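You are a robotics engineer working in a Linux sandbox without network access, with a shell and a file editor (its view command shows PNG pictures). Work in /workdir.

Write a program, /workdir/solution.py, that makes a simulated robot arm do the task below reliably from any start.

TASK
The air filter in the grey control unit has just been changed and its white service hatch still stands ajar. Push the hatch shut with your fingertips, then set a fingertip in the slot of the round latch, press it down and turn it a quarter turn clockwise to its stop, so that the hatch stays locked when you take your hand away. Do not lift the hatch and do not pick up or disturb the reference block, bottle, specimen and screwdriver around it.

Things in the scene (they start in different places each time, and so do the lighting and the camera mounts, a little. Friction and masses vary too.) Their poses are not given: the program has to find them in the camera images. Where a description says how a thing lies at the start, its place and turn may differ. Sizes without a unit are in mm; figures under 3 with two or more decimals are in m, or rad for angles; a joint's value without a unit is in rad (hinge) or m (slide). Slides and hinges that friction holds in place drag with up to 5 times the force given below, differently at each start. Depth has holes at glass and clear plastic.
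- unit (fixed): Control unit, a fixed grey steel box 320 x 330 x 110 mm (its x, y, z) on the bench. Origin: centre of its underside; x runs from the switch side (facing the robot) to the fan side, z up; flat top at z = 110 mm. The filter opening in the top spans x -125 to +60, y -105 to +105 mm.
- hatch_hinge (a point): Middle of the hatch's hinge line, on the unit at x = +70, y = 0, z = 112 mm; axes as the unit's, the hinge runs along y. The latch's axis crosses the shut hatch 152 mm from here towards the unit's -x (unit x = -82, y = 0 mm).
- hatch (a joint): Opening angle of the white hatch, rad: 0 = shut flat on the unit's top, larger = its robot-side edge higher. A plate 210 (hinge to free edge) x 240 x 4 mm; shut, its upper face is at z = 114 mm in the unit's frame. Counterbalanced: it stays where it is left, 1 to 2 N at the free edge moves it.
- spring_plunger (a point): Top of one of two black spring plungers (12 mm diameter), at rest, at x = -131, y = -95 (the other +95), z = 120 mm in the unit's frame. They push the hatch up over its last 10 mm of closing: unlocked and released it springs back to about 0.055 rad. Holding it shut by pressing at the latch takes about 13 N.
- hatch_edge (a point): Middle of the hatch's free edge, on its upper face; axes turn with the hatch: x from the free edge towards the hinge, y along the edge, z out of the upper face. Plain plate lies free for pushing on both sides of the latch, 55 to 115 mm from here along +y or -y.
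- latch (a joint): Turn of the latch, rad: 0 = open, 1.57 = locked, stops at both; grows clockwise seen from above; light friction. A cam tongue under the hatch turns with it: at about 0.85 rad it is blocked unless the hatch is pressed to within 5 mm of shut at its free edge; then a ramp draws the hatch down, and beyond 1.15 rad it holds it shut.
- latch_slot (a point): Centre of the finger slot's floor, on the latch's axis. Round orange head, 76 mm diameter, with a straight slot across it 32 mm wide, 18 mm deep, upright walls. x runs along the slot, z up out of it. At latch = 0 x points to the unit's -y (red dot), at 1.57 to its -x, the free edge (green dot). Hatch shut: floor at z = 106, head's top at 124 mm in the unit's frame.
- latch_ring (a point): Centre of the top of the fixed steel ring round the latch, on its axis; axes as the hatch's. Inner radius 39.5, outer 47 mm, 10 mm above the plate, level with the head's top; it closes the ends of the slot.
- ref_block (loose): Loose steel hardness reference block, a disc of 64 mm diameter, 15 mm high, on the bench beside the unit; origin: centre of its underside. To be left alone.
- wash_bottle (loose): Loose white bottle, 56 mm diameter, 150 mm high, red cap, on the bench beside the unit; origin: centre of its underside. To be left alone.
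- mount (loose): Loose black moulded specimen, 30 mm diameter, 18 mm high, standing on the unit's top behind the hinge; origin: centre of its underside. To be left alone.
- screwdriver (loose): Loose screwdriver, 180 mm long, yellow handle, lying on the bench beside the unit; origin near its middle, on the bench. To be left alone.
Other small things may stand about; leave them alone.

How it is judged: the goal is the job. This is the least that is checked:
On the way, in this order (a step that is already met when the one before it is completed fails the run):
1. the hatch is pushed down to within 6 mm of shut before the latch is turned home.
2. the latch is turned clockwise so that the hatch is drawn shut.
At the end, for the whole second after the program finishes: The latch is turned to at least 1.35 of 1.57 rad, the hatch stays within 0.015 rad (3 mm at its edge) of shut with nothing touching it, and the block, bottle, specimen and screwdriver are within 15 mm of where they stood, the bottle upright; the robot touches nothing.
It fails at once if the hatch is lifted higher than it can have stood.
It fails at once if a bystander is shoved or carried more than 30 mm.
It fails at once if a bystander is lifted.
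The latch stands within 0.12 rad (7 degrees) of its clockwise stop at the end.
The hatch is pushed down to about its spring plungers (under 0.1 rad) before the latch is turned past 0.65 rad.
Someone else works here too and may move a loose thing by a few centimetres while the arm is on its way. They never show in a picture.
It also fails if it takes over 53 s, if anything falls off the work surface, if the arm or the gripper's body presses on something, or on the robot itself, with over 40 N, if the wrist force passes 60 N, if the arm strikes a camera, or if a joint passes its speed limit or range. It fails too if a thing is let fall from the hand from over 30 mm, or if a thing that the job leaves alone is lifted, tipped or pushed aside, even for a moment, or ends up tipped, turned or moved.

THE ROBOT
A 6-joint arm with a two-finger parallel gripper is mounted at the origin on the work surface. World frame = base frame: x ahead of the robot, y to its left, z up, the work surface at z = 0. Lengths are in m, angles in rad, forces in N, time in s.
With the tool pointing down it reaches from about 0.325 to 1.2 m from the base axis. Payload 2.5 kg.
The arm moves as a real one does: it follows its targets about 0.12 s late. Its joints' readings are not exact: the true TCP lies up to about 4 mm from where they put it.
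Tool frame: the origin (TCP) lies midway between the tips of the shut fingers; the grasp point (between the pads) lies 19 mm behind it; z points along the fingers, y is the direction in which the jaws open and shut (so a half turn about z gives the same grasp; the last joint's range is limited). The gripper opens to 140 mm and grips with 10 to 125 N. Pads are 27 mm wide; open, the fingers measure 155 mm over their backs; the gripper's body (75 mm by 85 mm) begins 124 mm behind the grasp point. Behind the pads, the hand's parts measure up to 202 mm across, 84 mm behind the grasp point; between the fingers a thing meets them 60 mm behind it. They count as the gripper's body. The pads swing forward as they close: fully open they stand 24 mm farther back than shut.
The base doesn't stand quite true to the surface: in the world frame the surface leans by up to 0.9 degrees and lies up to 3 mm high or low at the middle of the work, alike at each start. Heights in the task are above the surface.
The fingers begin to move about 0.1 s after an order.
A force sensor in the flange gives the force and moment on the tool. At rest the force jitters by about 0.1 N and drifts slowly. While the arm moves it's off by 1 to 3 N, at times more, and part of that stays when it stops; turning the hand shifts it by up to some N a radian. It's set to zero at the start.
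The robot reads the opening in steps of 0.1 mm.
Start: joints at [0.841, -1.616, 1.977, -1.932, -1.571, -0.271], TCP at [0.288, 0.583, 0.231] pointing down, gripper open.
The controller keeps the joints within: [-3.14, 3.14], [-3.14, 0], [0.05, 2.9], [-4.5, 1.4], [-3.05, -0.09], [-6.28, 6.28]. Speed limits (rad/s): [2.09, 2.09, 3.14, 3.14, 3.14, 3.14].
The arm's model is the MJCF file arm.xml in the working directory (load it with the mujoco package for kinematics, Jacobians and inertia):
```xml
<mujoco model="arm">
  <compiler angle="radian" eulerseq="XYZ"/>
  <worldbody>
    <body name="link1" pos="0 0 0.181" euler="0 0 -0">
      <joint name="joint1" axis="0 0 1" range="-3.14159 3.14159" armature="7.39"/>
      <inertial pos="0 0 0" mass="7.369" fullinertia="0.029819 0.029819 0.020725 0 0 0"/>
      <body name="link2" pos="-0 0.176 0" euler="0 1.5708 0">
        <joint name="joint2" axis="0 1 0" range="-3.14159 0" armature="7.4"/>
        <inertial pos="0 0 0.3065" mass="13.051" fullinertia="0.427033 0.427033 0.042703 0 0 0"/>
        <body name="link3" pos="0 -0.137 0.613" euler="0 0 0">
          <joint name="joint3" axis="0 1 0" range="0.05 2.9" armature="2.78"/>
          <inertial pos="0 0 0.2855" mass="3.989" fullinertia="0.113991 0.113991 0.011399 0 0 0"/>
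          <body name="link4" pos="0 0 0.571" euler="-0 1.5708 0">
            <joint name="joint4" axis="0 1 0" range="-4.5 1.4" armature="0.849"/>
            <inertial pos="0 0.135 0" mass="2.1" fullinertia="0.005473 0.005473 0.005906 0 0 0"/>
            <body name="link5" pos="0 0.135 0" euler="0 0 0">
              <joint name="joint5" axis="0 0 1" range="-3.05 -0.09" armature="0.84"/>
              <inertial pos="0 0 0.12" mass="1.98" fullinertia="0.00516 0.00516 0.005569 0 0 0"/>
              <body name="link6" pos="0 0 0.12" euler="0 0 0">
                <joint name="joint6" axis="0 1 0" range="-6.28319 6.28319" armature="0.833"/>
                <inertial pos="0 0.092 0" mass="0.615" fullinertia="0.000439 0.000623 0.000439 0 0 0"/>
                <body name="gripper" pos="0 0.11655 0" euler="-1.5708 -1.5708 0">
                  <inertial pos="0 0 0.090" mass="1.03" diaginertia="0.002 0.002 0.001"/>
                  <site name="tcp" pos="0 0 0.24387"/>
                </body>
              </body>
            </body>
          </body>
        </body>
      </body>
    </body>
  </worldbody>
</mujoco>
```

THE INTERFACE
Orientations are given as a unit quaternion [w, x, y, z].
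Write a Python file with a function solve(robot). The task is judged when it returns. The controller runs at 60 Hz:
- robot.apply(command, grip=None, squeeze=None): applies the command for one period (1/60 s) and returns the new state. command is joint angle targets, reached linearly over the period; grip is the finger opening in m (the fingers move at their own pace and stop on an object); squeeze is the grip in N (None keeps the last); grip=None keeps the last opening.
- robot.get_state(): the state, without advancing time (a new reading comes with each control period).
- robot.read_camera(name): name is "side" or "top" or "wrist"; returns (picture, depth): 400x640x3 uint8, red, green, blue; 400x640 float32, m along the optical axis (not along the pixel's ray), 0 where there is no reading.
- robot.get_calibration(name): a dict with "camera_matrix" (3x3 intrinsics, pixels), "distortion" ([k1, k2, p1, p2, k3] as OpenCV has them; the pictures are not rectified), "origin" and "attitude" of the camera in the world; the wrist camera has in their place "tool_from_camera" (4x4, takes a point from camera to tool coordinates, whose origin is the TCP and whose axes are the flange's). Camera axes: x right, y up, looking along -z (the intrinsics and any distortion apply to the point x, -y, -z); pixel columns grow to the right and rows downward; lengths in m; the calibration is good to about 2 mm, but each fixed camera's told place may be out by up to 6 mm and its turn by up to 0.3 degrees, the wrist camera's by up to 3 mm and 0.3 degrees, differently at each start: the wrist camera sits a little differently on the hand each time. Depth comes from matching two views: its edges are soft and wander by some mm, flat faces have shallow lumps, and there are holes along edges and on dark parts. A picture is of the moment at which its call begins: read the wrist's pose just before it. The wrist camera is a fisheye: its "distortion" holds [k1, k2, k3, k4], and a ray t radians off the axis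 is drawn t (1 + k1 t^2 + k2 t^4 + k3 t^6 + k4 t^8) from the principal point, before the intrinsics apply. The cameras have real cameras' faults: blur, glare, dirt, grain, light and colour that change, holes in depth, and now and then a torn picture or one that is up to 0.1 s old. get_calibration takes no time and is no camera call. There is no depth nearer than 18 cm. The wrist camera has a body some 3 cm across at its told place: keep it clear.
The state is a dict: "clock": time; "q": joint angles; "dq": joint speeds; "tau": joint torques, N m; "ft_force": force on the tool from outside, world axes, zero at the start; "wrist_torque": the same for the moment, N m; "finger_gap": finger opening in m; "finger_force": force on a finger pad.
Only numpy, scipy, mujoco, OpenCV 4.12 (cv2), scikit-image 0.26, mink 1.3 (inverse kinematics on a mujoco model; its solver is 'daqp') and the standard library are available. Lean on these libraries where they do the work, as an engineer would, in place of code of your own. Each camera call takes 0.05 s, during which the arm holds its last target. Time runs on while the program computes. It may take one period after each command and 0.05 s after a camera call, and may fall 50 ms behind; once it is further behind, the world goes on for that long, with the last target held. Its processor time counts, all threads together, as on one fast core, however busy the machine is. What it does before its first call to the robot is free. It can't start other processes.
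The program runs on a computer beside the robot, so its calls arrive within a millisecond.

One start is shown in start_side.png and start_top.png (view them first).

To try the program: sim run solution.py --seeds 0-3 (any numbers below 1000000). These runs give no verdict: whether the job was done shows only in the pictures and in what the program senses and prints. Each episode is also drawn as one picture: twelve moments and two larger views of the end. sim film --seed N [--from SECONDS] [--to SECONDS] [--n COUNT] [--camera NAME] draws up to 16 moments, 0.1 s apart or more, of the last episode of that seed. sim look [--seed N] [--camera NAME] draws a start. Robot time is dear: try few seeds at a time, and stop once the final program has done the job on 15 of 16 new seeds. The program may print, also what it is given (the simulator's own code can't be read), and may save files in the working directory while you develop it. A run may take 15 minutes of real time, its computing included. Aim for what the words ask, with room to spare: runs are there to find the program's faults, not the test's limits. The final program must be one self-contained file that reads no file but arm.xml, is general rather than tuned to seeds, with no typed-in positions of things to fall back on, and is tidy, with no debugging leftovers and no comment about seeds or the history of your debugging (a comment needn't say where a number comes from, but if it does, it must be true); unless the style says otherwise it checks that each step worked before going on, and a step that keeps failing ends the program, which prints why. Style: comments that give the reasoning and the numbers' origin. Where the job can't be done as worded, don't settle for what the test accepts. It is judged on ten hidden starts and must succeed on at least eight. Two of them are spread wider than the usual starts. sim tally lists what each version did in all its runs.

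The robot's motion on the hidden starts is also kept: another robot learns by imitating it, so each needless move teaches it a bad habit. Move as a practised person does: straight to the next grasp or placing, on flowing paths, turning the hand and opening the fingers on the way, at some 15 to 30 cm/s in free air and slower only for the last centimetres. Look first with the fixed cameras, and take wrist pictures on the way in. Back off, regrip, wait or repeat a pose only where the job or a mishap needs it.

View /workdir/start_side.png

View /workdir/start_top.png

```bash
cd /workdir; ls -la; sim --help; nproc
```

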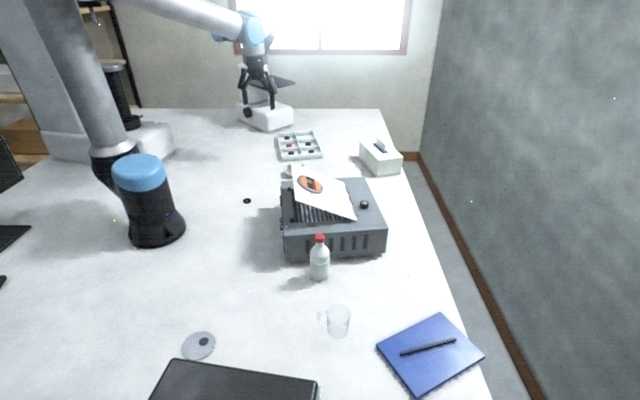

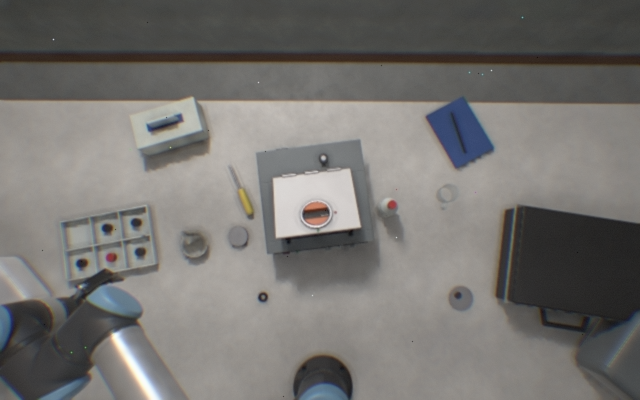

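```text
total 604
drwxr-xr-x  3 agent agent   4096 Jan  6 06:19 .
drwxr-xr-x 23 root  root    4096 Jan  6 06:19 ..
-rw-r--r--  1 agent agent   1916 Jan  1  1970 arm.xml
drwxr-xr-x  2 agent agent   4096 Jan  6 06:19 pics
-rw-r--r--  1 agent agent 318357 Jan  1  1970 start_side.png
-rw-r--r--  1 agent agent 279220 Jan  1  1970 start_top.png
usage: sim [-h] {run,look,film,tally} ...

positional arguments:
  {run,look,film,tally}

options:
  -h, --help            show this help message and exit
4
```

```bash
cd /workdir; sim run --help; sim look --help; sim film --help; cat > grab.py <<'E'
import numpy as np, pickle, time, os
def solve(robot):
    d={'state':robot.get_state()}
    for n in ('top','side','wrist'):
        d[n]=robot.read_camera(n); d[n+'_cal']=robot.get_calibration(n)
    print({k:v for k,v in d.items() if k.endswith('cal') or k=='state'})
    os.makedirs('data',exist_ok=True)
    pickle.dump(d,open('data/g_%d.pkl'%(time.time()*1000),'wb'))
E
sim run grab.py --seeds 0-5; ls data pics
```

```text
usage: sim run [-h] [--seeds SEEDS] [--film] program

positional arguments:
  program

options:
  -h, --help     show this help message and exit
  --seeds SEEDS
  --film
usage: sim look [-h] [--seed SEED] [--camera CAMERA]

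options:
  -h, --help       show this help message and exit
  --seed SEED
  --camera CAMERA
usage: sim film [-h] [--seed SEED] [--from START] [--to STOP] [--n N]
                [--camera CAMERA]

options:
  -h, --help       show this help message and exit
  --seed SEED
  --from START
  --to STOP
  --n N
  --camera CAMERA
seed 0: ran (1.45 s)
  peaks (forces smoothed over 0.04 s; joint_speed as a share of its limit): {'wrist_N': 0.03, 'joint_speed': 0.0}
  printed:
    {'state': {'clock': 0.0, 'q': array([ 0.84099665, -1.61630162,  1.97740633, -1.93189882, -1.57079996,
           -0.27100865]), 'dq': array([ 1.36799883e-03, -6.82511989e-04, -2.74392997e-03, -1.02829172e-03,
           -1.98691427e-03,  2.93959550e-07]), 'tau': array([-3.72394804e-01, -3.93744851e+01, -4.48205064e+01, -4.29570736e+00,
           -9.30946434e-03,  3.96008119e-03]), 'ft_force': array([0., 0., 0.]), 'wrist_torque': array([-8.81356897e-05, -1.24009731e-03,  7.50147761e-04]), 'finger_force': 0.0, 'finger_gap': 0.139955}, 'top_cal': {'camera_matrix': array([[390.7 ,   0.  , 324.14],
           [  0.  , 390.15, 202.49],
           [  0.  ,   0.  ,   1.  ]]), 'distortion': array([-0.05513,  0.06234, -0.00062,  0.00087, -0.02063]), 'origin': array([ 4.37246789e-01, -5.89213930e-06,  1.27759801e+00]), 'attitude': array([-0.70344062, -0.03899215,  0.04380388,  0.70833052])}, 'side_cal': {'camera_matrix': array([[355.35555556,   0.        , 319.5       ],
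           [  0.        , 355.35555556, 199.5       ],
           [  0.        ,   0.        ,   1.        ]]), 'distortion': array([-0.05,  0.06,  0.  ,  0.  ,  0.  ]), 'origin': array([ 0.60616781, -0.9694441 ,  0.7505519 ]), 'attitude': array([0.87518332, 0.48346413, 0.00832792, 0.01572374])}, 'wrist_cal': {'camera_matrix': array([[178.21333333,   0.        , 320.40666667],
           [  0.        , 178.21333333, 202.68666667],
           [  0.        ,   0.        ,   1.        ]]), 'distortion': array([ 0.07478, -0.03024,  0.0038 , -0.00053]), 'tool_from_camera': array([[ 5.90563344e-04,  9.75918675e-01,  2.18133885e-01,
             7.25079862e-02],
           [ 9.99999726e-01, -4.79210259e-04, -5.63383089e-04,
             1.43056754e-02],
           [-4.45284082e-04,  2.18134158e-01, -9.75918691e-01,
            -2.24302816e-01],
           [ 0.00000000e+00,  0.00000000e+00,  0.00000000e+00,
             1.00000000e+00]])}}
seed 1: ran (1.45 s)
  peaks (forces smoothed over 0.04 s; joint_speed as a share of its limit): {'wrist_N': 0.03, 'joint_speed': 0.0}
  printed:
    {'state': {'clock': 0.0, 'q': array([ 0.84100066, -1.61629794,  1.97740073, -1.93190281, -1.57079883,
           -0.27099803]), 'dq': array([-3.74530446e-04,  5.45849619e-04, -2.37227852e-03, -8.44300907e-05,
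            2.86200077e-03,  2.19896573e-03]), 'tau': array([-3.70248166e-01, -3.93874658e+01, -4.48156070e+01, -4.29423728e+00,
            1.62932910e-03,  9.21875909e-03]), 'ft_force': array([0., 0., 0.]), 'wrist_torque': array([0.01437343, 0.00958174, 0.00541607]), 'finger_force': 0.0, 'finger_gap': 0.139955}, 'top_cal': {'camera_matrix': array([[390.7 ,   0.  , 324.14],
           [  0.  , 390.15, 202.49],
           [  0.  ,   0.  ,   1.  ]]), 'distortion': array([-0.05513,  0.06234, -0.00062,  0.00087, -0.02063]), 'origin': array([0.41989703, 0.01065967, 1.29873967]), 'attitude': array([-0.69861818, -0.04379472,  0.04547807,  0.71270359])}, 'side_cal': {'camera_matrix': array([[355.35555556,   0.        , 319.5       ],
           [  0.        , 355.35555556, 199.5       ],
           [  0.        ,   0.        ,   1.        ]]), 'distortion': array([-0.05,  0.06,  0.  ,  0.  ,  0.  ]), 'origin': array([ 0.60584106, -0.95505177,  0.76490975]), 'attitude': array([ 8.78635302e-01,  4.77167015e-01,  1.76526899e-02, -1.67421353e-04])}, 'wrist_cal': {'camera_matrix': array([[178.21333333,   0.        , 320.40666667],
           [  0.        , 178.21333333, 202.68666667],
           [  0.        ,   0.        ,   1.        ]]), 'distortion': array([ 0.07478, -0.03024,  0.0038 , -0.00053]), 'tool_from_camera': array([[ 5.90563344e-04,  9.75918675e-01,  2.18133885e-01,
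             7.25078030e-02],
           [ 9.99999726e-01, -4.79210259e-04, -5.63383089e-04,
             1.43070041e-02],
           [-4.45284082e-04,  2.18134158e-01, -9.75918691e-01,
            -2.24304367e-01],
           [ 0.00000000e+00,  0.00000000e+00,  0.00000000e+00,
             1.00000000e+00]])}}
seed 2: ran (1.45 s)
  peaks (forces smoothed over 0.04 s; joint_speed as a share of its limit): {'wrist_N': 0.03, 'joint_speed': 0.0}
  printed:
    {'state': {'clock': 0.0, 'q': array([ 0.84100606, -1.6162978 ,  1.97740332, -1.93189919, -1.57080319,
           -0.27099481]), 'dq': array([-0.00068876, -0.00102741,  0.00138191,  0.00092961,  0.00164102,
           -0.00185256]), 'tau': array([-3.72359243e-01, -3.93961916e+01, -4.48208932e+01, -4.29590470e+00,
           -8.41124266e-03, -7.13013606e-03]), 'ft_force': array([0., 0., 0.]), 'wrist_torque': array([-0.00022065,  0.00208815,  0.00157466]), 'finger_force': 0.0, 'finger_gap': 0.139955}, 'top_cal': {'camera_matrix': array([[390.7 ,   0.  , 324.14],
           [  0.  , 390.15, 202.49],
           [  0.  ,   0.  ,   1.  ]]), 'distortion': array([-0.05513,  0.06234, -0.00062,  0.00087, -0.02063]), 'origin': array([0.43136516, 0.02763803, 1.30388949]), 'attitude': array([ 0.71155975,  0.03232066, -0.05355253, -0.69983585])}, 'side_cal': {'camera_matrix': array([[355.35555556,   0.        , 319.5       ],
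           [  0.        , 355.35555556, 199.5       ],
           [  0.        ,   0.        ,   1.        ]]), 'distortion': array([-0.05,  0.06,  0.  ,  0.  ,  0.  ]), 'origin': array([ 0.60227566, -0.95102459,  0.78667586]), 'attitude': array([0.88467598, 0.46603251, 0.00362653, 0.01220463])}, 'wrist_cal': {'camera_matrix': array([[178.21333333,   0.        , 320.40666667],
           [  0.        , 178.21333333, 202.68666667],
           [  0.        ,   0.        ,   1.        ]]), 'distortion': array([ 0.07478, -0.03024,  0.0038 , -0.00053]), 'tool_from_camera': array([[ 5.90563344e-04,  9.75918675e-01,  2.18133885e-01,
             7.25064326e-02],
           [ 9.99999726e-01, -4.79210259e-04, -5.63383089e-04,
             1.43089673e-02],
           [-4.45284082e-04,  2.18134158e-01, -9.75918691e-01,
            -2.24306313e-01],
           [ 0.00000000e+00,  0.00000000e+00,  0.00000000e+00,
             1.00000000e+00]])}}
seed 3: ran (1.45 s)
  peaks (forces smoothed over 0.04 s; joint_speed as a share of its limit): {'wrist_N': 0.03, 'joint_speed': 0.0}
  printed:
    {'state': {'clock': 0.0, 'q': array([ 0.84100217, -1.61629852,  1.97739931, -1.93189965, -1.57079342,
           -0.27100014]), 'dq': array([-1.10374288e-03,  1.36066723e-03,  5.52685743e-05,  1.43120791e-03,
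           -3.83621085e-04, -1.26081066e-03]), 'tau': array([-3.80644395e-01, -3.94108518e+01, -4.48231233e+01, -4.28479897e+00,
           -3.74000016e-03, -1.41911134e-03]), 'ft_force': array([0., 0., 0.]), 'wrist_torque': array([-0.01131541,  0.0017723 ,  0.00862602]), 'finger_force': 0.0, 'finger_gap': 0.139955}, 'top_cal': {'camera_matrix': array([[390.7 ,   0.  , 324.14],
           [  0.  , 390.15, 202.49],
           [  0.  ,   0.  ,   1.  ]]), 'distortion': array([-0.05513,  0.06234, -0.00062,  0.00087, -0.02063]), 'origin': array([0.44440153, 0.01084374, 1.30477734]), 'attitude': array([ 0.71448422,  0.03395633, -0.03064406, -0.69815486])}, 'side_cal': {'camera_matrix': array([[355.35555556,   0.        , 319.5       ],
           [  0.        , 355.35555556, 199.5       ],
           [  0.        ,   0.        ,   1.        ]]), 'distortion': array([-0.05,  0.06,  0.  ,  0.  ,  0.  ]), 'origin': array([ 0.58571957, -0.94558659,  0.75129374]), 'attitude': array([0.87709062, 0.48010457, 0.00642425, 0.01305269])}, 'wrist_cal': {'camera_matrix': array([[178.21333333,   0.        , 320.40666667],
           [  0.        , 178.21333333, 202.68666667],
           [  0.        ,   0.        ,   1.        ]]), 'distortion': array([ 0.07478, -0.03024,  0.0038 , -0.00053]), 'tool_from_camera': array([[ 5.90563344e-04,  9.75918675e-01,  2.18133885e-01,
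             7.25070892e-02],
           [ 9.99999726e-01, -4.79210259e-04, -5.63383089e-04,
             1.43066417e-02],
           [-4.45284082e-04,  2.18134158e-01, -9.75918691e-01,
            -2.24303717e-01],
           [ 0.00000000e+00,  0.00000000e+00,  0.00000000e+00,
             1.00000000e+00]])}}
seed 4: ran (1.45 s)
  peaks (forces smoothed over 0.04 s; joint_speed as a share of its limit): {'wrist_N': 0.03, 'joint_speed': 0.0}
  printed:
    {'state': {'clock': 0.0, 'q': array([ 0.84100161, -1.61629777,  1.97740218, -1.93189643, -1.57079799,
           -0.27100042]), 'dq': array([-0.00016747,  0.00069835, -0.00093723, -0.00110433, -0.00104886,
            0.00059969]), 'tau': array([-3.74085597e-01, -3.94038722e+01, -4.48231677e+01, -4.29197912e+00,
           -1.72640625e-02, -5.41650228e-03]), 'ft_force': array([0., 0., 0.]), 'wrist_torque': array([ 0.00200727, -0.00375425,  0.01756806]), 'finger_force': 0.0, 'finger_gap': 0.139955}, 'top_cal': {'camera_matrix': array([[390.7 ,   0.  , 324.14],
           [  0.  , 390.15, 202.49],
           [  0.  ,   0.  ,   1.  ]]), 'distortion': array([-0.05513,  0.06234, -0.00062,  0.00087, -0.02063]), 'origin': array([ 0.42097838, -0.00242818,  1.30217834]), 'attitude': array([ 0.70957744,  0.04928904, -0.04175614, -0.70166009])}, 'side_cal': {'camera_matrix': array([[355.35555556,   0.        , 319.5       ],
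           [  0.        , 355.35555556, 199.5       ],
           [  0.        ,   0.        ,   1.        ]]), 'distortion': array([-0.05,  0.06,  0.  ,  0.  ,  0.  ]), 'origin': array([ 0.62158197, -0.98213078,  0.77945589]), 'attitude': array([0.87718622, 0.47863235, 0.02099677, 0.0318519 ])}, 'wrist_cal': {'camera_matrix': array([[178.21333333,   0.        , 320.40666667],
           [  0.        , 178.21333333, 202.68666667],
           [  0.        ,   0.        ,   1.        ]]), 'distortion': array([ 0.07478, -0.03024,  0.0038 , -0.00053]), 'tool_from_camera': array([[ 5.90563344e-04,  9.75918675e-01,  2.18133885e-01,
             7.25084099e-02],
           [ 9.99999726e-01, -4.79210259e-04, -5.63383089e-04,
             1.43069227e-02],
           [-4.45284082e-04,  2.18134158e-01, -9.75918691e-01,
            -2.24304449e-01],
           [ 0.00000000e+00,  0.00000000e+00,  0.00000000e+00,
             1.00000000e+00]])}}
seed 5: ran (1.45 s)
  peaks (forces smoothed over 0.04 s; joint_speed as a share of its limit): {'wrist_N': 0.03, 'joint_speed': 0.0}
  printed:
    {'state': {'clock': 0.0, 'q': array([ 0.84100247, -1.61630203,  1.97740114, -1.93190577, -1.57079723,
           -0.27100546]), 'dq': array([ 7.92646186e-04,  2.76103510e-03, -1.44898660e-03, -2.22860138e-03,
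            8.90789815e-04, -3.93254033e-05]), 'tau': array([-3.73106441e-01, -3.94220150e+01, -4.48330827e+01, -4.28741658e+00,
           -1.99209093e-02,  4.60907726e-03]), 'ft_force': array([0., 0., 0.]), 'wrist_torque': array([-0.01690734, -0.0059465 , -0.00144243]), 'finger_force': 0.0, 'finger_gap': 0.139955}, 'top_cal': {'camera_matrix': array([[390.7 ,   0.  , 324.14],
           [  0.  , 390.15, 202.49],
           [  0.  ,   0.  ,   1.  ]]), 'distortion': array([-0.05513,  0.06234, -0.00062,  0.00087, -0.02063]), 'origin': array([0.42978366, 0.02246309, 1.2896758 ]), 'attitude': array([-0.70070114, -0.03189198,  0.04775248,  0.71114029])}, 'side_cal': {'camera_matrix': array([[355.35555556,   0.        , 319.5       ],
           [  0.        , 355.35555556, 199.5       ],
           [  0.        ,   0.        ,   1.        ]]), 'distortion': array([-0.05,  0.06,  0.  ,  0.  ,  0.  ]), 'origin': array([ 0.58890703, -0.95833845,  0.77049493]), 'attitude': array([ 0.87522866,  0.48346194,  0.015384  , -0.00163742])}, 'wrist_cal': {'camera_matrix': array([[178.21333333,   0.        , 320.40666667],
           [  0.        , 178.21333333, 202.68666667],
           [  0.        ,   0.        ,   1.        ]]), 'distortion': array([ 0.07478, -0.03024,  0.0038 , -0.00053]), 'tool_from_camera': array([[ 5.90563344e-04,  9.75918675e-01,  2.18133885e-01,
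             7.25064051e-02],
           [ 9.99999726e-01, -4.79210259e-04, -5.63383089e-04,
             1.43081213e-02],
           [-4.45284082e-04,  2.18134158e-01, -9.75918691e-01,
            -2.24305292e-01],
           [ 0.00000000e+00,  0.00000000e+00,  0.00000000e+00,
             1.00000000e+00]])}}
6 run
data:
g_1799216380900.pkl
g_1799216381147.pkl
g_1799216381183.pkl
g_1799216381260.pkl
g_1799216388012.pkl
g_1799216388071.pkl

pics:
```

```bash
cd /workdir; cat > v.py <<'E'
import pickle,glob,cv2,numpy as np
rows=[]
for f in sorted(glob.glob('data/g_*')):
    d=pickle.load(open(f,'rb'))
    im,dp=d['top']; s,sd=d['side']
    a=cv2.resize(im[110:290,220:420,::-1],None,fx=2,fy=2,interpolation=cv2.INTER_CUBIC)
    b=cv2.resize(cv2.applyColorMap(np.clip((1.33-dp[110:290,220:420])/0.35*255,0,255).astype('u1'),cv2.COLORMAP_TURBO),None,fx=2,fy=2,interpolation=0)
    c=cv2.resize(s[120:300,240:440,::-1],None,fx=2,fy=2,interpolation=cv2.INTER_CUBIC)
    rows.append(np.vstack([a,b,c]))
cv2.imwrite('pics/a.png',np.hstack(rows[:3]));cv2.imwrite('pics/b.png',np.hstack(rows[3:]))
cv2.imwrite('pics/w.png',cv2.resize(d['wrist'][0][...,::-1],None,fx=2,fy=2))
E
python3 v.py
```

View /workdir/pics/a.png

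View /workdir/pics/b.png

View /workdir/pics/w.png

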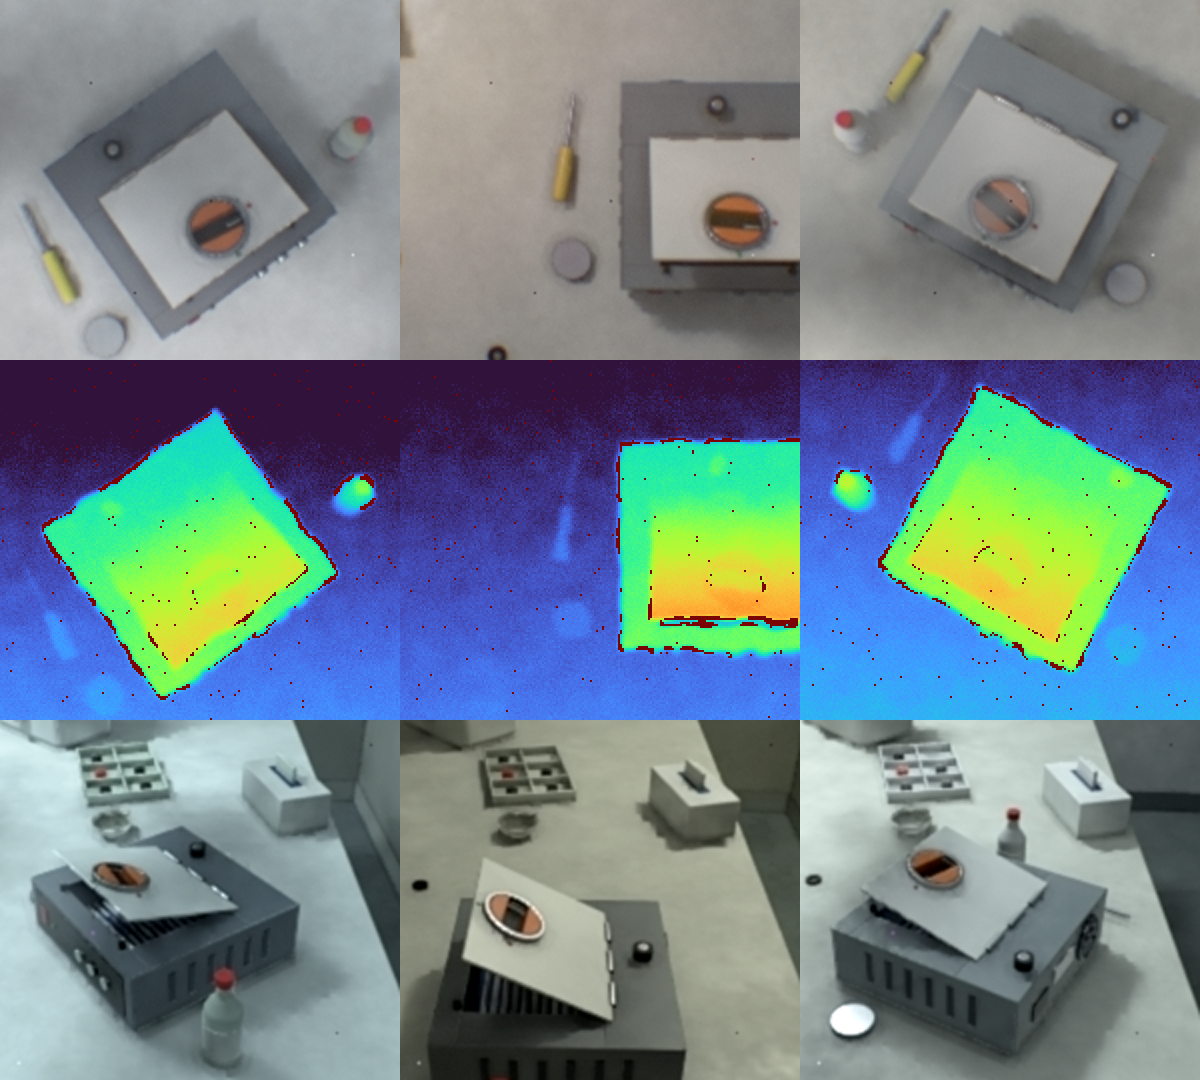

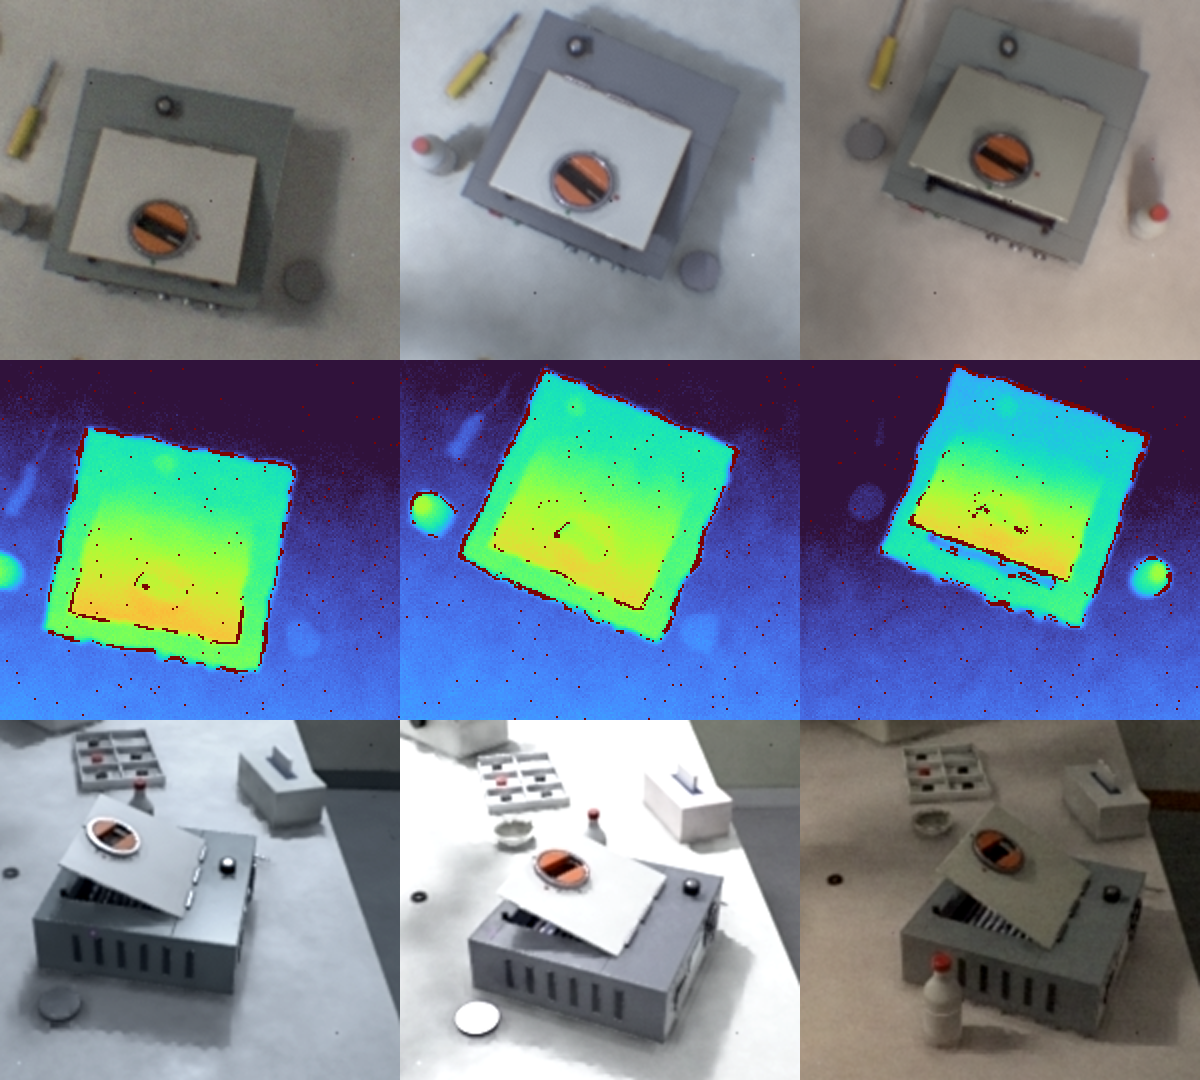

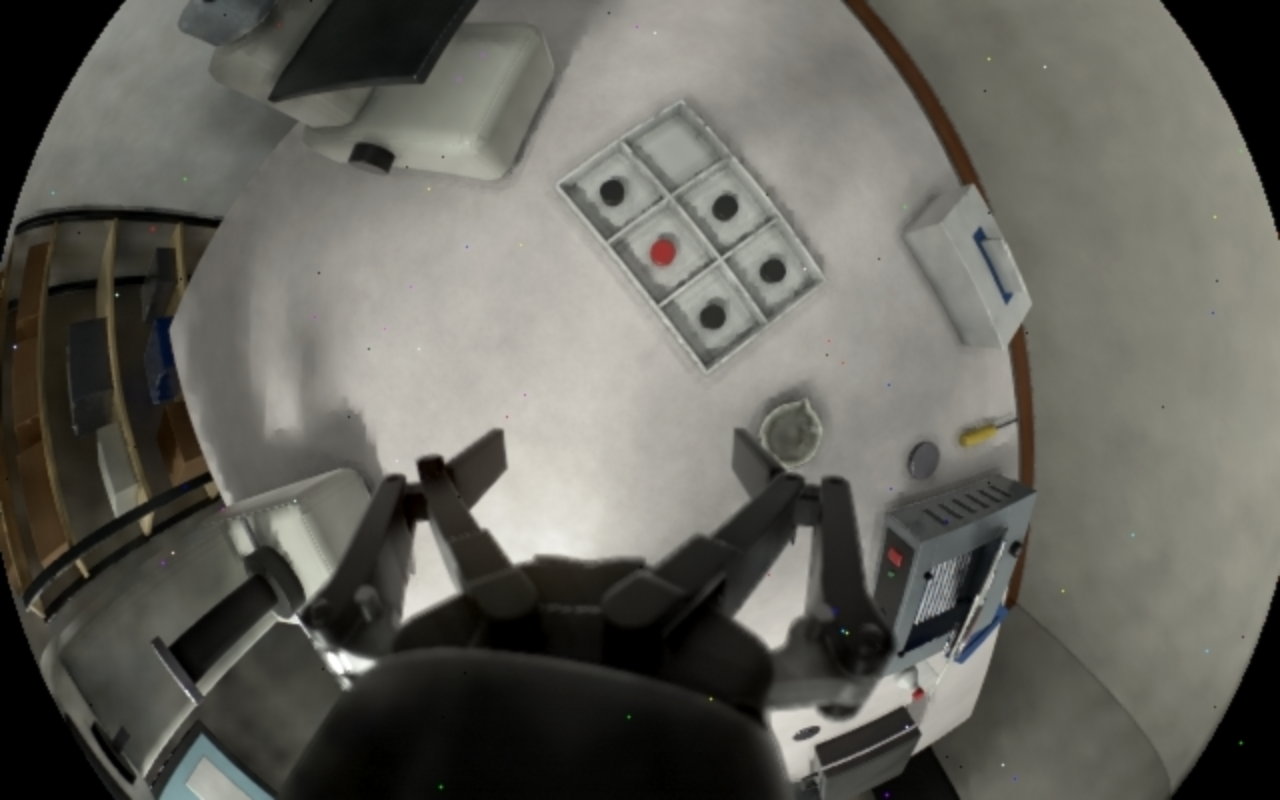

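```bash
cd /workdir; cat > p.py <<'E'
import pickle,glob,cv2,numpy as np,mujoco,time
from scipy.spatial.transform import Rotation as Rot
m=mujoco.MjModel.from_xml_path('arm.xml');D=mujoco.MjData(m)
D.qpos[:]=[0.841,-1.616,1.977,-1.932,-1.571,-0.271];mujoco.mj_kinematics(m,D);print(D.site_xpos,D.site_xmat.reshape(3,3))
rows=[]
for f in sorted(glob.glob('data/g_*')):
    d=pickle.load(open(f,'rb'))
    im,dp=d['top'];c=d['top_cal']
    uv=np.mgrid[:400,:640][::-1].reshape(2,-1).T.astype('f4')
    n=cv2.undistortPoints(uv[:,None],c['camera_matrix'],c['distortion']).reshape(400,640,2)
    P=np.dstack([n[...,0],-n[...,1],-np.ones((400,640))])*dp[...,None]
    P=P@Rot.from_quat(c['attitude'],scalar_first=True).as_matrix().T+c['origin']
    ok=(dp>0)&(abs(P[...,2])<.02)&(abs(P[...,0]-.55)<.3)&(abs(P[...,1])<.45)
    A=np.c_[P[ok][:,:2]-[.55,0],np.ones(ok.sum())];s=np.linalg.lstsq(A,P[ok][:,2],rcond=None)[0];print(s,np.std(A@s-P[ok][:,2]))
    f=im.astype('f4');o=(f[...,0]-f[...,2])/(f.sum(2)+30)
    hsv=cv2.cvtColor(im,cv2.COLOR_RGB2HSV)
    k=(o>.1)&(P[...,2]>.12)&(P[...,2]<.3)&(abs(P[...,1])<.3)&(dp>0)
    print(np.percentile(hsv[k],[10,50,90],axis=0).tolist(),k.sum(),np.median(P[k],0))
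    rows.append(np.clip(o*800+60,0,255).astype('u1')[80:320,160:480])
cv2.imwrite('pics/a.png',np.vstack([np.hstack(rows[:3]),np.hstack(rows[3:])]))
E
python3 p.py
```

View /workdir/pics/a.png

```text
[[0.28811529 0.58294674 0.23129264]] [[ 4.42865937e-01  8.96587798e-01  2.85987644e-04]
 [ 8.96587834e-01 -4.42865957e-01  8.90506305e-06]
 [ 1.34638363e-04  2.52469293e-04 -9.99999959e-01]]
[-0.00773086  0.00027261  0.00323021] 0.004015177073904966
[[5.0, 85.0, 95.1], [8.0, 115.0, 134.0], [9.0, 128.0, 147.0]] 352 [ 0.51570449 -0.00705057  0.16285442]
[-0.00848206 -0.00730134  0.00671493] 0.003651773653226847
[[9.0, 88.0, 67.0], [12.0, 141.0, 114.5], [15.0, 167.0, 163.0]] 612 [ 0.50631478 -0.16525876  0.18804956]
[-0.00478401 -0.00311348  0.00533356] 0.0036660736549289667
[[2.0, 74.0, 127.0], [9.0, 82.0, 148.0], [176.0, 133.0, 156.0]] 161 [0.56458719 0.00095037 0.15806809]
[-0.00413121 -0.00432512  0.00933905] 0.0033238316557707573
[[9.0, 101.0, 44.0], [11.0, 153.0, 111.0], [12.0, 175.0, 139.0]] 451 [0.50855126 0.0640619  0.17738828]
[-0.00530684 -0.00381843  0.00028307] 0.00423892025984371
[[3.0, 83.0, 86.5], [7.0, 113.0, 159.0], [8.0, 133.0, 172.5]] 356 [0.56780884 0.03560145 0.15821246]
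[-0.00522799 -0.00355522 -0.00538248] 0.004547708990983598
[[5.0, 99.0, 42.900000000000006], [9.0, 163.5, 111.0], [10.0, 183.0, 135.10000000000002]] 540 [0.60287705 0.01702552 0.17411724]
```

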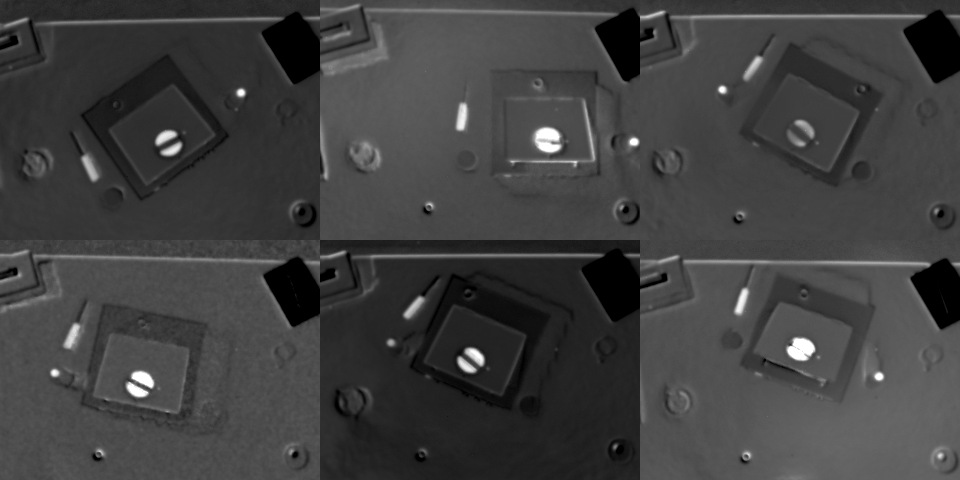

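```bash
cd /workdir; cat > solution.py <<'E'
"""Push the service hatch shut and lock its quarter-turn latch."""
from dataclasses import dataclass

import cv2
import mink
import mujoco
import numpy as np
from scipy.interpolate import BSpline
from scipy.spatial.transform import Rotation

cv2.setNumThreads(1)

DT = 1 / 60
UP = np.array([0.0, 0.0, 1.0])

UNIT_SIZE = np.array([0.320, 0.330])
UNIT_TOP = 0.110
HINGE = np.array([0.070, 0.0, 0.112])
HATCH_LENGTH, HATCH_WIDTH = 0.210, 0.240
PLATE_TOP = 0.002
HEAD_TOP = 0.012
SLOT_FLOOR = -0.006
LATCH_ARM = 0.152
HEAD_RADIUS, RING_RADIUS, SLOT_WIDTH = 0.038, 0.047, 0.032
QUARTER = np.pi / 2


class StepFailed(Exception):
    """A step did not have the effect it should."""


def rot_z(angle):
    return Rotation.from_euler("z", angle).as_matrix()


def wrap(angle, period=2 * np.pi):
    return (angle + period / 2) % period - period / 2


@dataclass
class Hatch:
    hinge: np.ndarray
    yaw: float
    angle: float

    def axes(self, angle=None):
        return Rotation.from_euler("ZY", [self.yaw, self.angle if angle is None else angle]).as_matrix()

    def point(self, arm, side, height, angle=None):
        return self.hinge + self.axes(angle) @ [-arm, side, height]


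class Camera:
    def __init__(self, calibration, rotation, origin, fisheye=False):
        self.matrix = np.asarray(calibration["camera_matrix"], float)
        self.distortion = np.asarray(calibration["distortion"], float)
        self.rotation = rotation @ np.diag([1.0, -1.0, -1.0])
        self.origin = np.asarray(origin, float)
        self.fisheye = fisheye

    def project(self, points):
        local = ((points - self.origin) @ self.rotation).reshape(-1, 1, 3)
        project = cv2.fisheye.projectPoints if self.fisheye else cv2.projectPoints
        pixels, _ = project(local, np.zeros(3), np.zeros(3), self.matrix, self.distortion)
        return pixels.reshape(*points.shape[:-1], 2).astype(np.float32)

    def cloud(self, depth, stride=2):
        rows, cols = np.nonzero(depth[::stride, ::stride])
        pixels = stride * np.c_[cols, rows]
        rays = cv2.undistortPoints(pixels[:, None].astype(float), self.matrix, self.distortion)[:, 0]
        local = np.c_[rays, np.ones(len(rays))] * depth[pixels[:, 1], pixels[:, 0], None]
        return local @ self.rotation.T + self.origin


def find_unit(points):
    cell = 0.008
    near = np.linalg.norm(points[:, :2], axis=1) < 1.2
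    raised = points[near & (points[:, 2] > 0.75 * UNIT_TOP) & (points[:, 2] < UNIT_TOP + HATCH_LENGTH)]
    if len(raised) == 0:
        raise StepFailed("the top camera shows nothing on the bench")
    cells = ((raised[:, :2] - raised[:, :2].min(axis=0)) / cell).astype(int) + 10
    plan = np.zeros(cells.max(axis=0) + 10, np.uint8)
    plan[tuple(cells.T)] = 1
    disc = lambda size: cv2.getStructuringElement(cv2.MORPH_ELLIPSE, (size, size))
    plan = cv2.morphologyEx(plan, cv2.MORPH_CLOSE, disc(3))
    cv2.drawContours(plan, cv2.findContours(plan, cv2.RETR_EXTERNAL, cv2.CHAIN_APPROX_NONE)[0], -1, 1, -1)
    count, labels = cv2.connectedComponents(cv2.morphologyEx(plan, cv2.MORPH_OPEN, disc(11)))
    found = []
    for label in range(1, count):
        blob = raised[labels[tuple(cells.T)] == label]
        centre, size, degrees = cv2.minAreaRect(blob[:, :2].astype(np.float32))
        found.append((np.abs(np.sort(size) - UNIT_SIZE).max(), centre, np.radians(degrees)))
    if not found or min(found)[0] > 0.04:
        raise StepFailed("nothing of the control unit's size is in the top camera's view")
    _, centre, yaw = min(found)
    return np.array([*centre, 0.0]), yaw


def find_hatch(points):
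    centre, box_yaw = find_unit(points)
    distance = np.linalg.norm((points - centre)[:, :2], axis=1)
    bench = np.median(points[(distance < 0.35) & (np.abs(points[:, 2]) < 0.03), 2])
    points = points[distance < 0.22]
    best = (0, None)
    for yaw in wrap(box_yaw + QUARTER * np.arange(4)):
        hinge = centre + rot_z(yaw) @ HINGE + bench * UP
        x, y, z = ((points - hinge) @ rot_z(yaw)).T
        arm, angle = np.hypot(x, z), np.arctan2(z - PLATE_TOP, -x)
        plate = (arm > 0.06) & (arm < HATCH_LENGTH) & (np.abs(y) > RING_RADIUS) & (np.abs(y) < 0.11) & (x < 0)
        if not plate.any():
            continue
        middle = np.median(angle[plate])
        votes = np.sum(np.abs(angle[plate] - middle) * arm[plate] < 0.005)
        if votes > best[0]:
            best = (votes, Hatch(hinge, yaw, middle))
    return best[1], bench


PATCH_CELL = 0.001


def latch_template(half, turn):
    x, y = np.meshgrid(*[np.arange(-half, half + 1) * PATCH_CELL] * 2)
    across = np.abs(x * np.cos(turn) - y * np.sin(turn))
    inside = np.minimum(HEAD_RADIUS - np.hypot(x, y), across - SLOT_WIDTH / 2)
    return np.clip(0.5 + inside / (2 * PATCH_CELL), 0, 1).astype(np.float32)


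def find_latch(picture, camera, centre, axes, turn):
    half, search = 46, 26
    steps = np.linspace(-1, 1, 25) * (half + search) * PATCH_CELL
    x, y = np.meshgrid(steps, steps)
    knots = camera.project(centre + x[..., None] * axes[:, 0] + y[..., None] * axes[:, 1])
    at = np.linspace(0, 24, 2 * (half + search) + 1, dtype=np.float32)
    pixels = cv2.remap(knots, *np.meshgrid(at, at), cv2.INTER_LINEAR)
    patch = cv2.remap(picture, pixels, None, cv2.INTER_LINEAR).astype(np.float32)
    grey = np.median(patch[::4, ::4].reshape(-1, 3), axis=0)
    patch /= grey + 1
    orange = patch[..., 0] - patch[..., 2]
    best = (-1,)
    for guess in turn:
        _, score, _, corner = cv2.minMaxLoc(cv2.matchTemplate(orange, latch_template(half, guess), cv2.TM_CCOEFF_NORMED))
        best = max(best, (score, corner, guess))
    _, corner, guess = best
    warp = np.float32([[1, 0, corner[0]], [0, 1, corner[1]]])
    try:
        score, warp = cv2.findTransformECC(latch_template(half, guess), orange, warp, cv2.MOTION_EUCLIDEAN,
                                           (cv2.TERM_CRITERIA_COUNT | cv2.TERM_CRITERIA_EPS, 25, 1e-5), None, 5)
    except cv2.error:
        score = 0
    if score < 0.7:
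        raise StepFailed("the latch is not to be made out in the picture")
    shift = (warp @ [half, half, 1] - half - search) * PATCH_CELL
    print('latch', score, shift, guess - np.arctan2(warp[1, 0], warp[0, 0]))
    return centre + axes[:, :2] @ shift, guess - np.arctan2(warp[1, 0], warp[0, 0])


def survey(robot):
    calibration = robot.get_calibration("top")
    camera = Camera(calibration, Rotation.from_quat(calibration["attitude"], scalar_first=True).as_matrix(),
                    calibration["origin"])
    picture, depth = robot.read_camera("top")
    hatch, bench = find_hatch(camera.cloud(depth))
    expected = hatch.point(LATCH_ARM, 0, HEAD_TOP)
    centre, turn = find_latch(picture, camera, expected, hatch.axes(), [0, 0.4])
    hatch.hinge += centre - expected - bench * UP
    print(hatch, bench, turn)
    return hatch, turn


class Arm:
    def __init__(self, model, robot):
        self.robot = robot
        self.state = robot.get_state()
        self.model = model
        self.data = mujoco.MjData(model)
        self.configuration = mink.Configuration(model, np.array(self.state["q"]))
        self.task = mink.FrameTask("tcp", "site", position_cost=1.0, orientation_cost=1.0)
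        self.limits = [mink.ConfigurationLimit(model),
                       mink.VelocityLimit(model, {f"joint{i}": 1.6 for i in range(1, 7)})]
        self.target, self.heading = self.position(), self.measured_heading()
        self.grip = None

    def pose(self):
        self.data.qpos[:] = self.state["q"]
        mujoco.mj_kinematics(self.model, self.data)
        return self.data.site_xmat[0].reshape(3, 3).copy(), self.data.site_xpos[0].copy()

    def position(self):
        return self.pose()[1]

    def measured_heading(self):
        rotation = self.pose()[0]
        return np.arctan2(rotation[1, 0], rotation[0, 0])

    def step(self, target=None, heading=None):
        if target is not None:
            self.target = np.array(target)
        if heading is not None:
            self.heading = heading
        rotation = mink.SO3.from_matrix(rot_z(self.heading) @ np.diag([1.0, -1.0, -1.0]))
        self.task.set_target(mink.SE3.from_rotation_and_translation(rotation, self.target))
        velocity = mink.solve_ik(self.configuration, [self.task], DT, "daqp", damping=1e-8, limits=self.limits)
        self.configuration.integrate_inplace(velocity, DT)
        self.state = self.robot.apply(self.configuration.q, grip=self.grip, squeeze=60)

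    def follow(self, path, speed, heading=None, first=0.0, last=0.0, accel=0.7):
        along = np.r_[0, np.cumsum(np.linalg.norm(np.diff(path, axis=0), axis=1))]
        ds = np.diff(along)
        v = np.broadcast_to(speed, along.shape).copy()
        v[0], v[-1] = first, last
        for i in range(len(ds)):
            v[i + 1] = min(v[i + 1], np.sqrt(v[i] ** 2 + 2 * accel * ds[i]))
        for i in reversed(range(len(ds))):
            v[i] = min(v[i], np.sqrt(v[i + 1] ** 2 + 2 * accel * ds[i]))
        times = np.r_[0, np.cumsum(2 * ds / (v[:-1] + v[1:]))]
        start = self.heading
        for t in np.arange(DT, times[-1] + DT, DT):
            u = min(1, t / times[-1] / 0.85)
            self.step([np.interp(t, times, c) for c in path.T],
                      None if heading is None else start + (heading - start) * u * u * (3 - 2 * u))
            yield t

    def look(self):
        calibration = self.robot.get_calibration("wrist")
        mount = np.asarray(calibration["tool_from_camera"])
        self.state = self.robot.get_state()
        rotation, position = self.pose()
        picture, _ = self.robot.read_camera("wrist")
        return picture, Camera(calibration, rotation @ mount[:3, :3], position + rotation @ mount[:3, 3], True)


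def curve(*controls):
    degree = min(3, len(controls) - 1)
    knots = np.r_[[0] * degree, np.linspace(0, 1, len(controls) - degree + 1), [1] * degree]
    return BSpline(knots, np.array(controls), degree)(np.linspace(0, 1, 150))


def run(steps):
    for _ in steps:
        pass


def solve(robot):
    model = mujoco.MjModel.from_xml_path("arm.xml")
    arm = Arm(model, robot)
    hatch, turn = survey(robot)
    heading = arm.heading + wrap(hatch.yaw + QUARTER - turn - arm.heading)
    arm.grip = 0.0
    spot = lambda a, h=0: hatch.point(0.175, -0.083, PLATE_TOP + h, a)
    cruise = hatch.point(HATCH_LENGTH, 0, HEAD_TOP)[2] + 0.035
    level = lambda p: np.r_[p[:2], max(cruise, p[2])]
    touch = spot(hatch.angle + 0.08)
    above = touch + hatch.axes()[:, 2] * 0.03
    above[2] = cruise
    a = arm.target
    run(arm.follow(curve(a, level(a + 0.3 * (above - a)), level(a + 0.85 * (above - a)), above, touch), 0.28, heading, last=0.1))
    f0 = arm.state['ft_force'].copy()
    run(arm.follow(np.array([spot(x) for x in np.linspace(hatch.angle + 0.08, 0.08, 60)]), 0.1, first=0.1, last=0.02))
    for _ in range(300):
        f = (arm.state['ft_force'] - f0)[2]
        if f > 24: break
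        arm.step(arm.target - UP * DT * np.clip((28 - f) * 0.0007, 0, 0.015))
    for _ in range(10): arm.step()
    z = arm.position()[2]
    print('shut z', z, spot(0)[2], arm.state['clock'])
    hatch.hinge[2] = z - PLATE_TOP
    picture, camera = arm.look()
    centre, turn = find_latch(picture, camera, hatch.point(LATCH_ARM, 0, HEAD_TOP, 0), hatch.axes(0), [turn])
    heading = arm.heading + wrap(hatch.yaw + QUARTER - turn - arm.heading)
    a = arm.target
    hi = centre[2] + 0.025
    run(arm.follow(curve(a, np.r_[a[:2], hi], np.r_[(a + centre)[:2] / 2, hi], np.r_[centre[:2], hi], centre + 0.008 * UP), 0.15, heading))
    for _ in range(15): arm.step()
    arm.look()
    f0 = arm.state['ft_force'].copy()
    for _ in range(300):
        f = (arm.state['ft_force'] - f0)[2]
        if f > 22: break
        arm.step(arm.target - UP * DT * np.clip((26 - f) * 0.0007, 0, 0.02))
    print('floor', arm.position()[2] - z, arm.state['clock'])
    arm.grip = 0.016
    for _ in range(40): arm.step()
    arm.look()
    t0 = arm.state['wrist_torque'][2]
    h0 = arm.heading
    for _ in range(400):
        if arm.state['wrist_torque'][2] - t0 > 0.8 or h0 - arm.heading > 1.9: break
        f = (arm.state['ft_force'] - f0)
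        v = np.clip((f - 22 * UP) * 0.0002, -0.005, 0.005)
        arm.step(arm.target + v * DT, arm.heading - DT * (0.7 if h0 - arm.heading < 1.35 - turn else 0.25))
    print('turned', h0 - arm.measured_heading() + turn, arm.state['clock'])
    arm.look()
    arm.grip = 0.0
    for _ in range(20): arm.step()
    run(arm.follow(curve(arm.target, arm.target + 0.08 * UP), 0.15))
    for _ in range(10): arm.step()
    arm.look()
E
cat > wrap.txt <<'E'


_solve = solve
def solve(robot):
    import pickle, os
    class P:
        def __init__(s): s.log=[]; s.pics=[]
        def apply(s,c,**k):
            st=robot.apply(c,**k); s.log.append((np.array(c),k.get('grip'),st)); return st
        def get_state(s): return robot.get_state()
        def get_calibration(s,n): return robot.get_calibration(n)
        def read_camera(s,n):
            st=robot.get_state(); r=robot.read_camera(n); s.pics.append((n,st,r,robot.get_calibration(n))); return r
    p=P()
    try: _solve(p)
    finally:
        o=robot.get_calibration('top')['origin']
        name='data/r_%05d.pkl'%(int(abs(o[0]+o[2])*1e7)%100000)
        pickle.dump((p.log,p.pics),open(name,'wb')); print(name)
E
cat > t.sh <<'E'
cat solution.py wrap.txt > dev.py; sim run dev.py --seeds $1
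E
cat > off.py <<'E'
import pickle,glob,time,solution as S
class R:
    def get_calibration(s,n): return d[n+'_cal']
    def read_camera(s,n): return d[n]
for f in sorted(glob.glob('data/g_*')):
    d=pickle.load(open(f,'rb'));t=time.time();S.survey(R());print(time.time()-t)
E
python3 off.py; python3 -c "import matplotlib"
```

```text
latch 0.9073195662820107 [-0.00114708  0.0018518 ] 0.16099729
Hatch(hinge=array([0.61962348, 0.07671502, 0.11234456]), yaw=np.float64(0.6066370039143236), angle=np.float64(0.30509369504927536)) 0.002864827001045289 0.16099729
0.11503362655639648
latch 0.8269790433762371 [ 0.00013545 -0.00212358] 0.05505978
Hatch(hinge=array([ 0.62947227, -0.16563955,  0.11193636]), yaw=np.float64(-0.01637364701402433), angle=np.float64(0.48912137257666755)) 0.007929779031311202 0.05505978
0.07734465599060059
latch 0.8617982704766205 [-0.00063974  0.00020217] 0.17131859
Hatch(hinge=array([ 0.66377094, -0.06745581,  0.112156  ]), yaw=np.float64(-0.514234102520172), angle=np.float64(0.24632933872713297)) 0.005015022880930697 0.17131859
0.04572725296020508
latch 0.867098179261357 [-0.00029343 -0.00133149] 0.29931125
Hatch(hinge=array([0.64084456, 0.03810016, 0.11210248]), yaw=np.float64(-0.1937443035129931), angle=np.float64(0.3567685830566345)) 0.009191342937395763 0.29931125
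0.04821157455444336
latch 0.8696339944822243 [ 0.00053318 -0.00107636] 0.3222982
Hatch(hinge=array([ 0.69473094, -0.02126241,  0.11184893]), yaw=np.float64(-0.41499759634790223), angle=np.float64(0.2872821131952158)) -0.0005180614377517934 0.3222982
0.05959916114807129
latch 0.7983582155140335 [-3.17189753e-04 -3.73060107e-05] 0.22375172
Hatch(hinge=array([ 0.7263743 , -0.02103653,  0.1121479 ]), yaw=np.float64(-0.3416662573100808), angle=np.float64(0.485086844900674)) -0.006216999132761747 0.22375172
0.05330228805541992
Traceback (most recent call last):
  File "<string>", line 1, in <module>
    import matplotlib
ModuleNotFoundError: No module named 'matplotlib'
```

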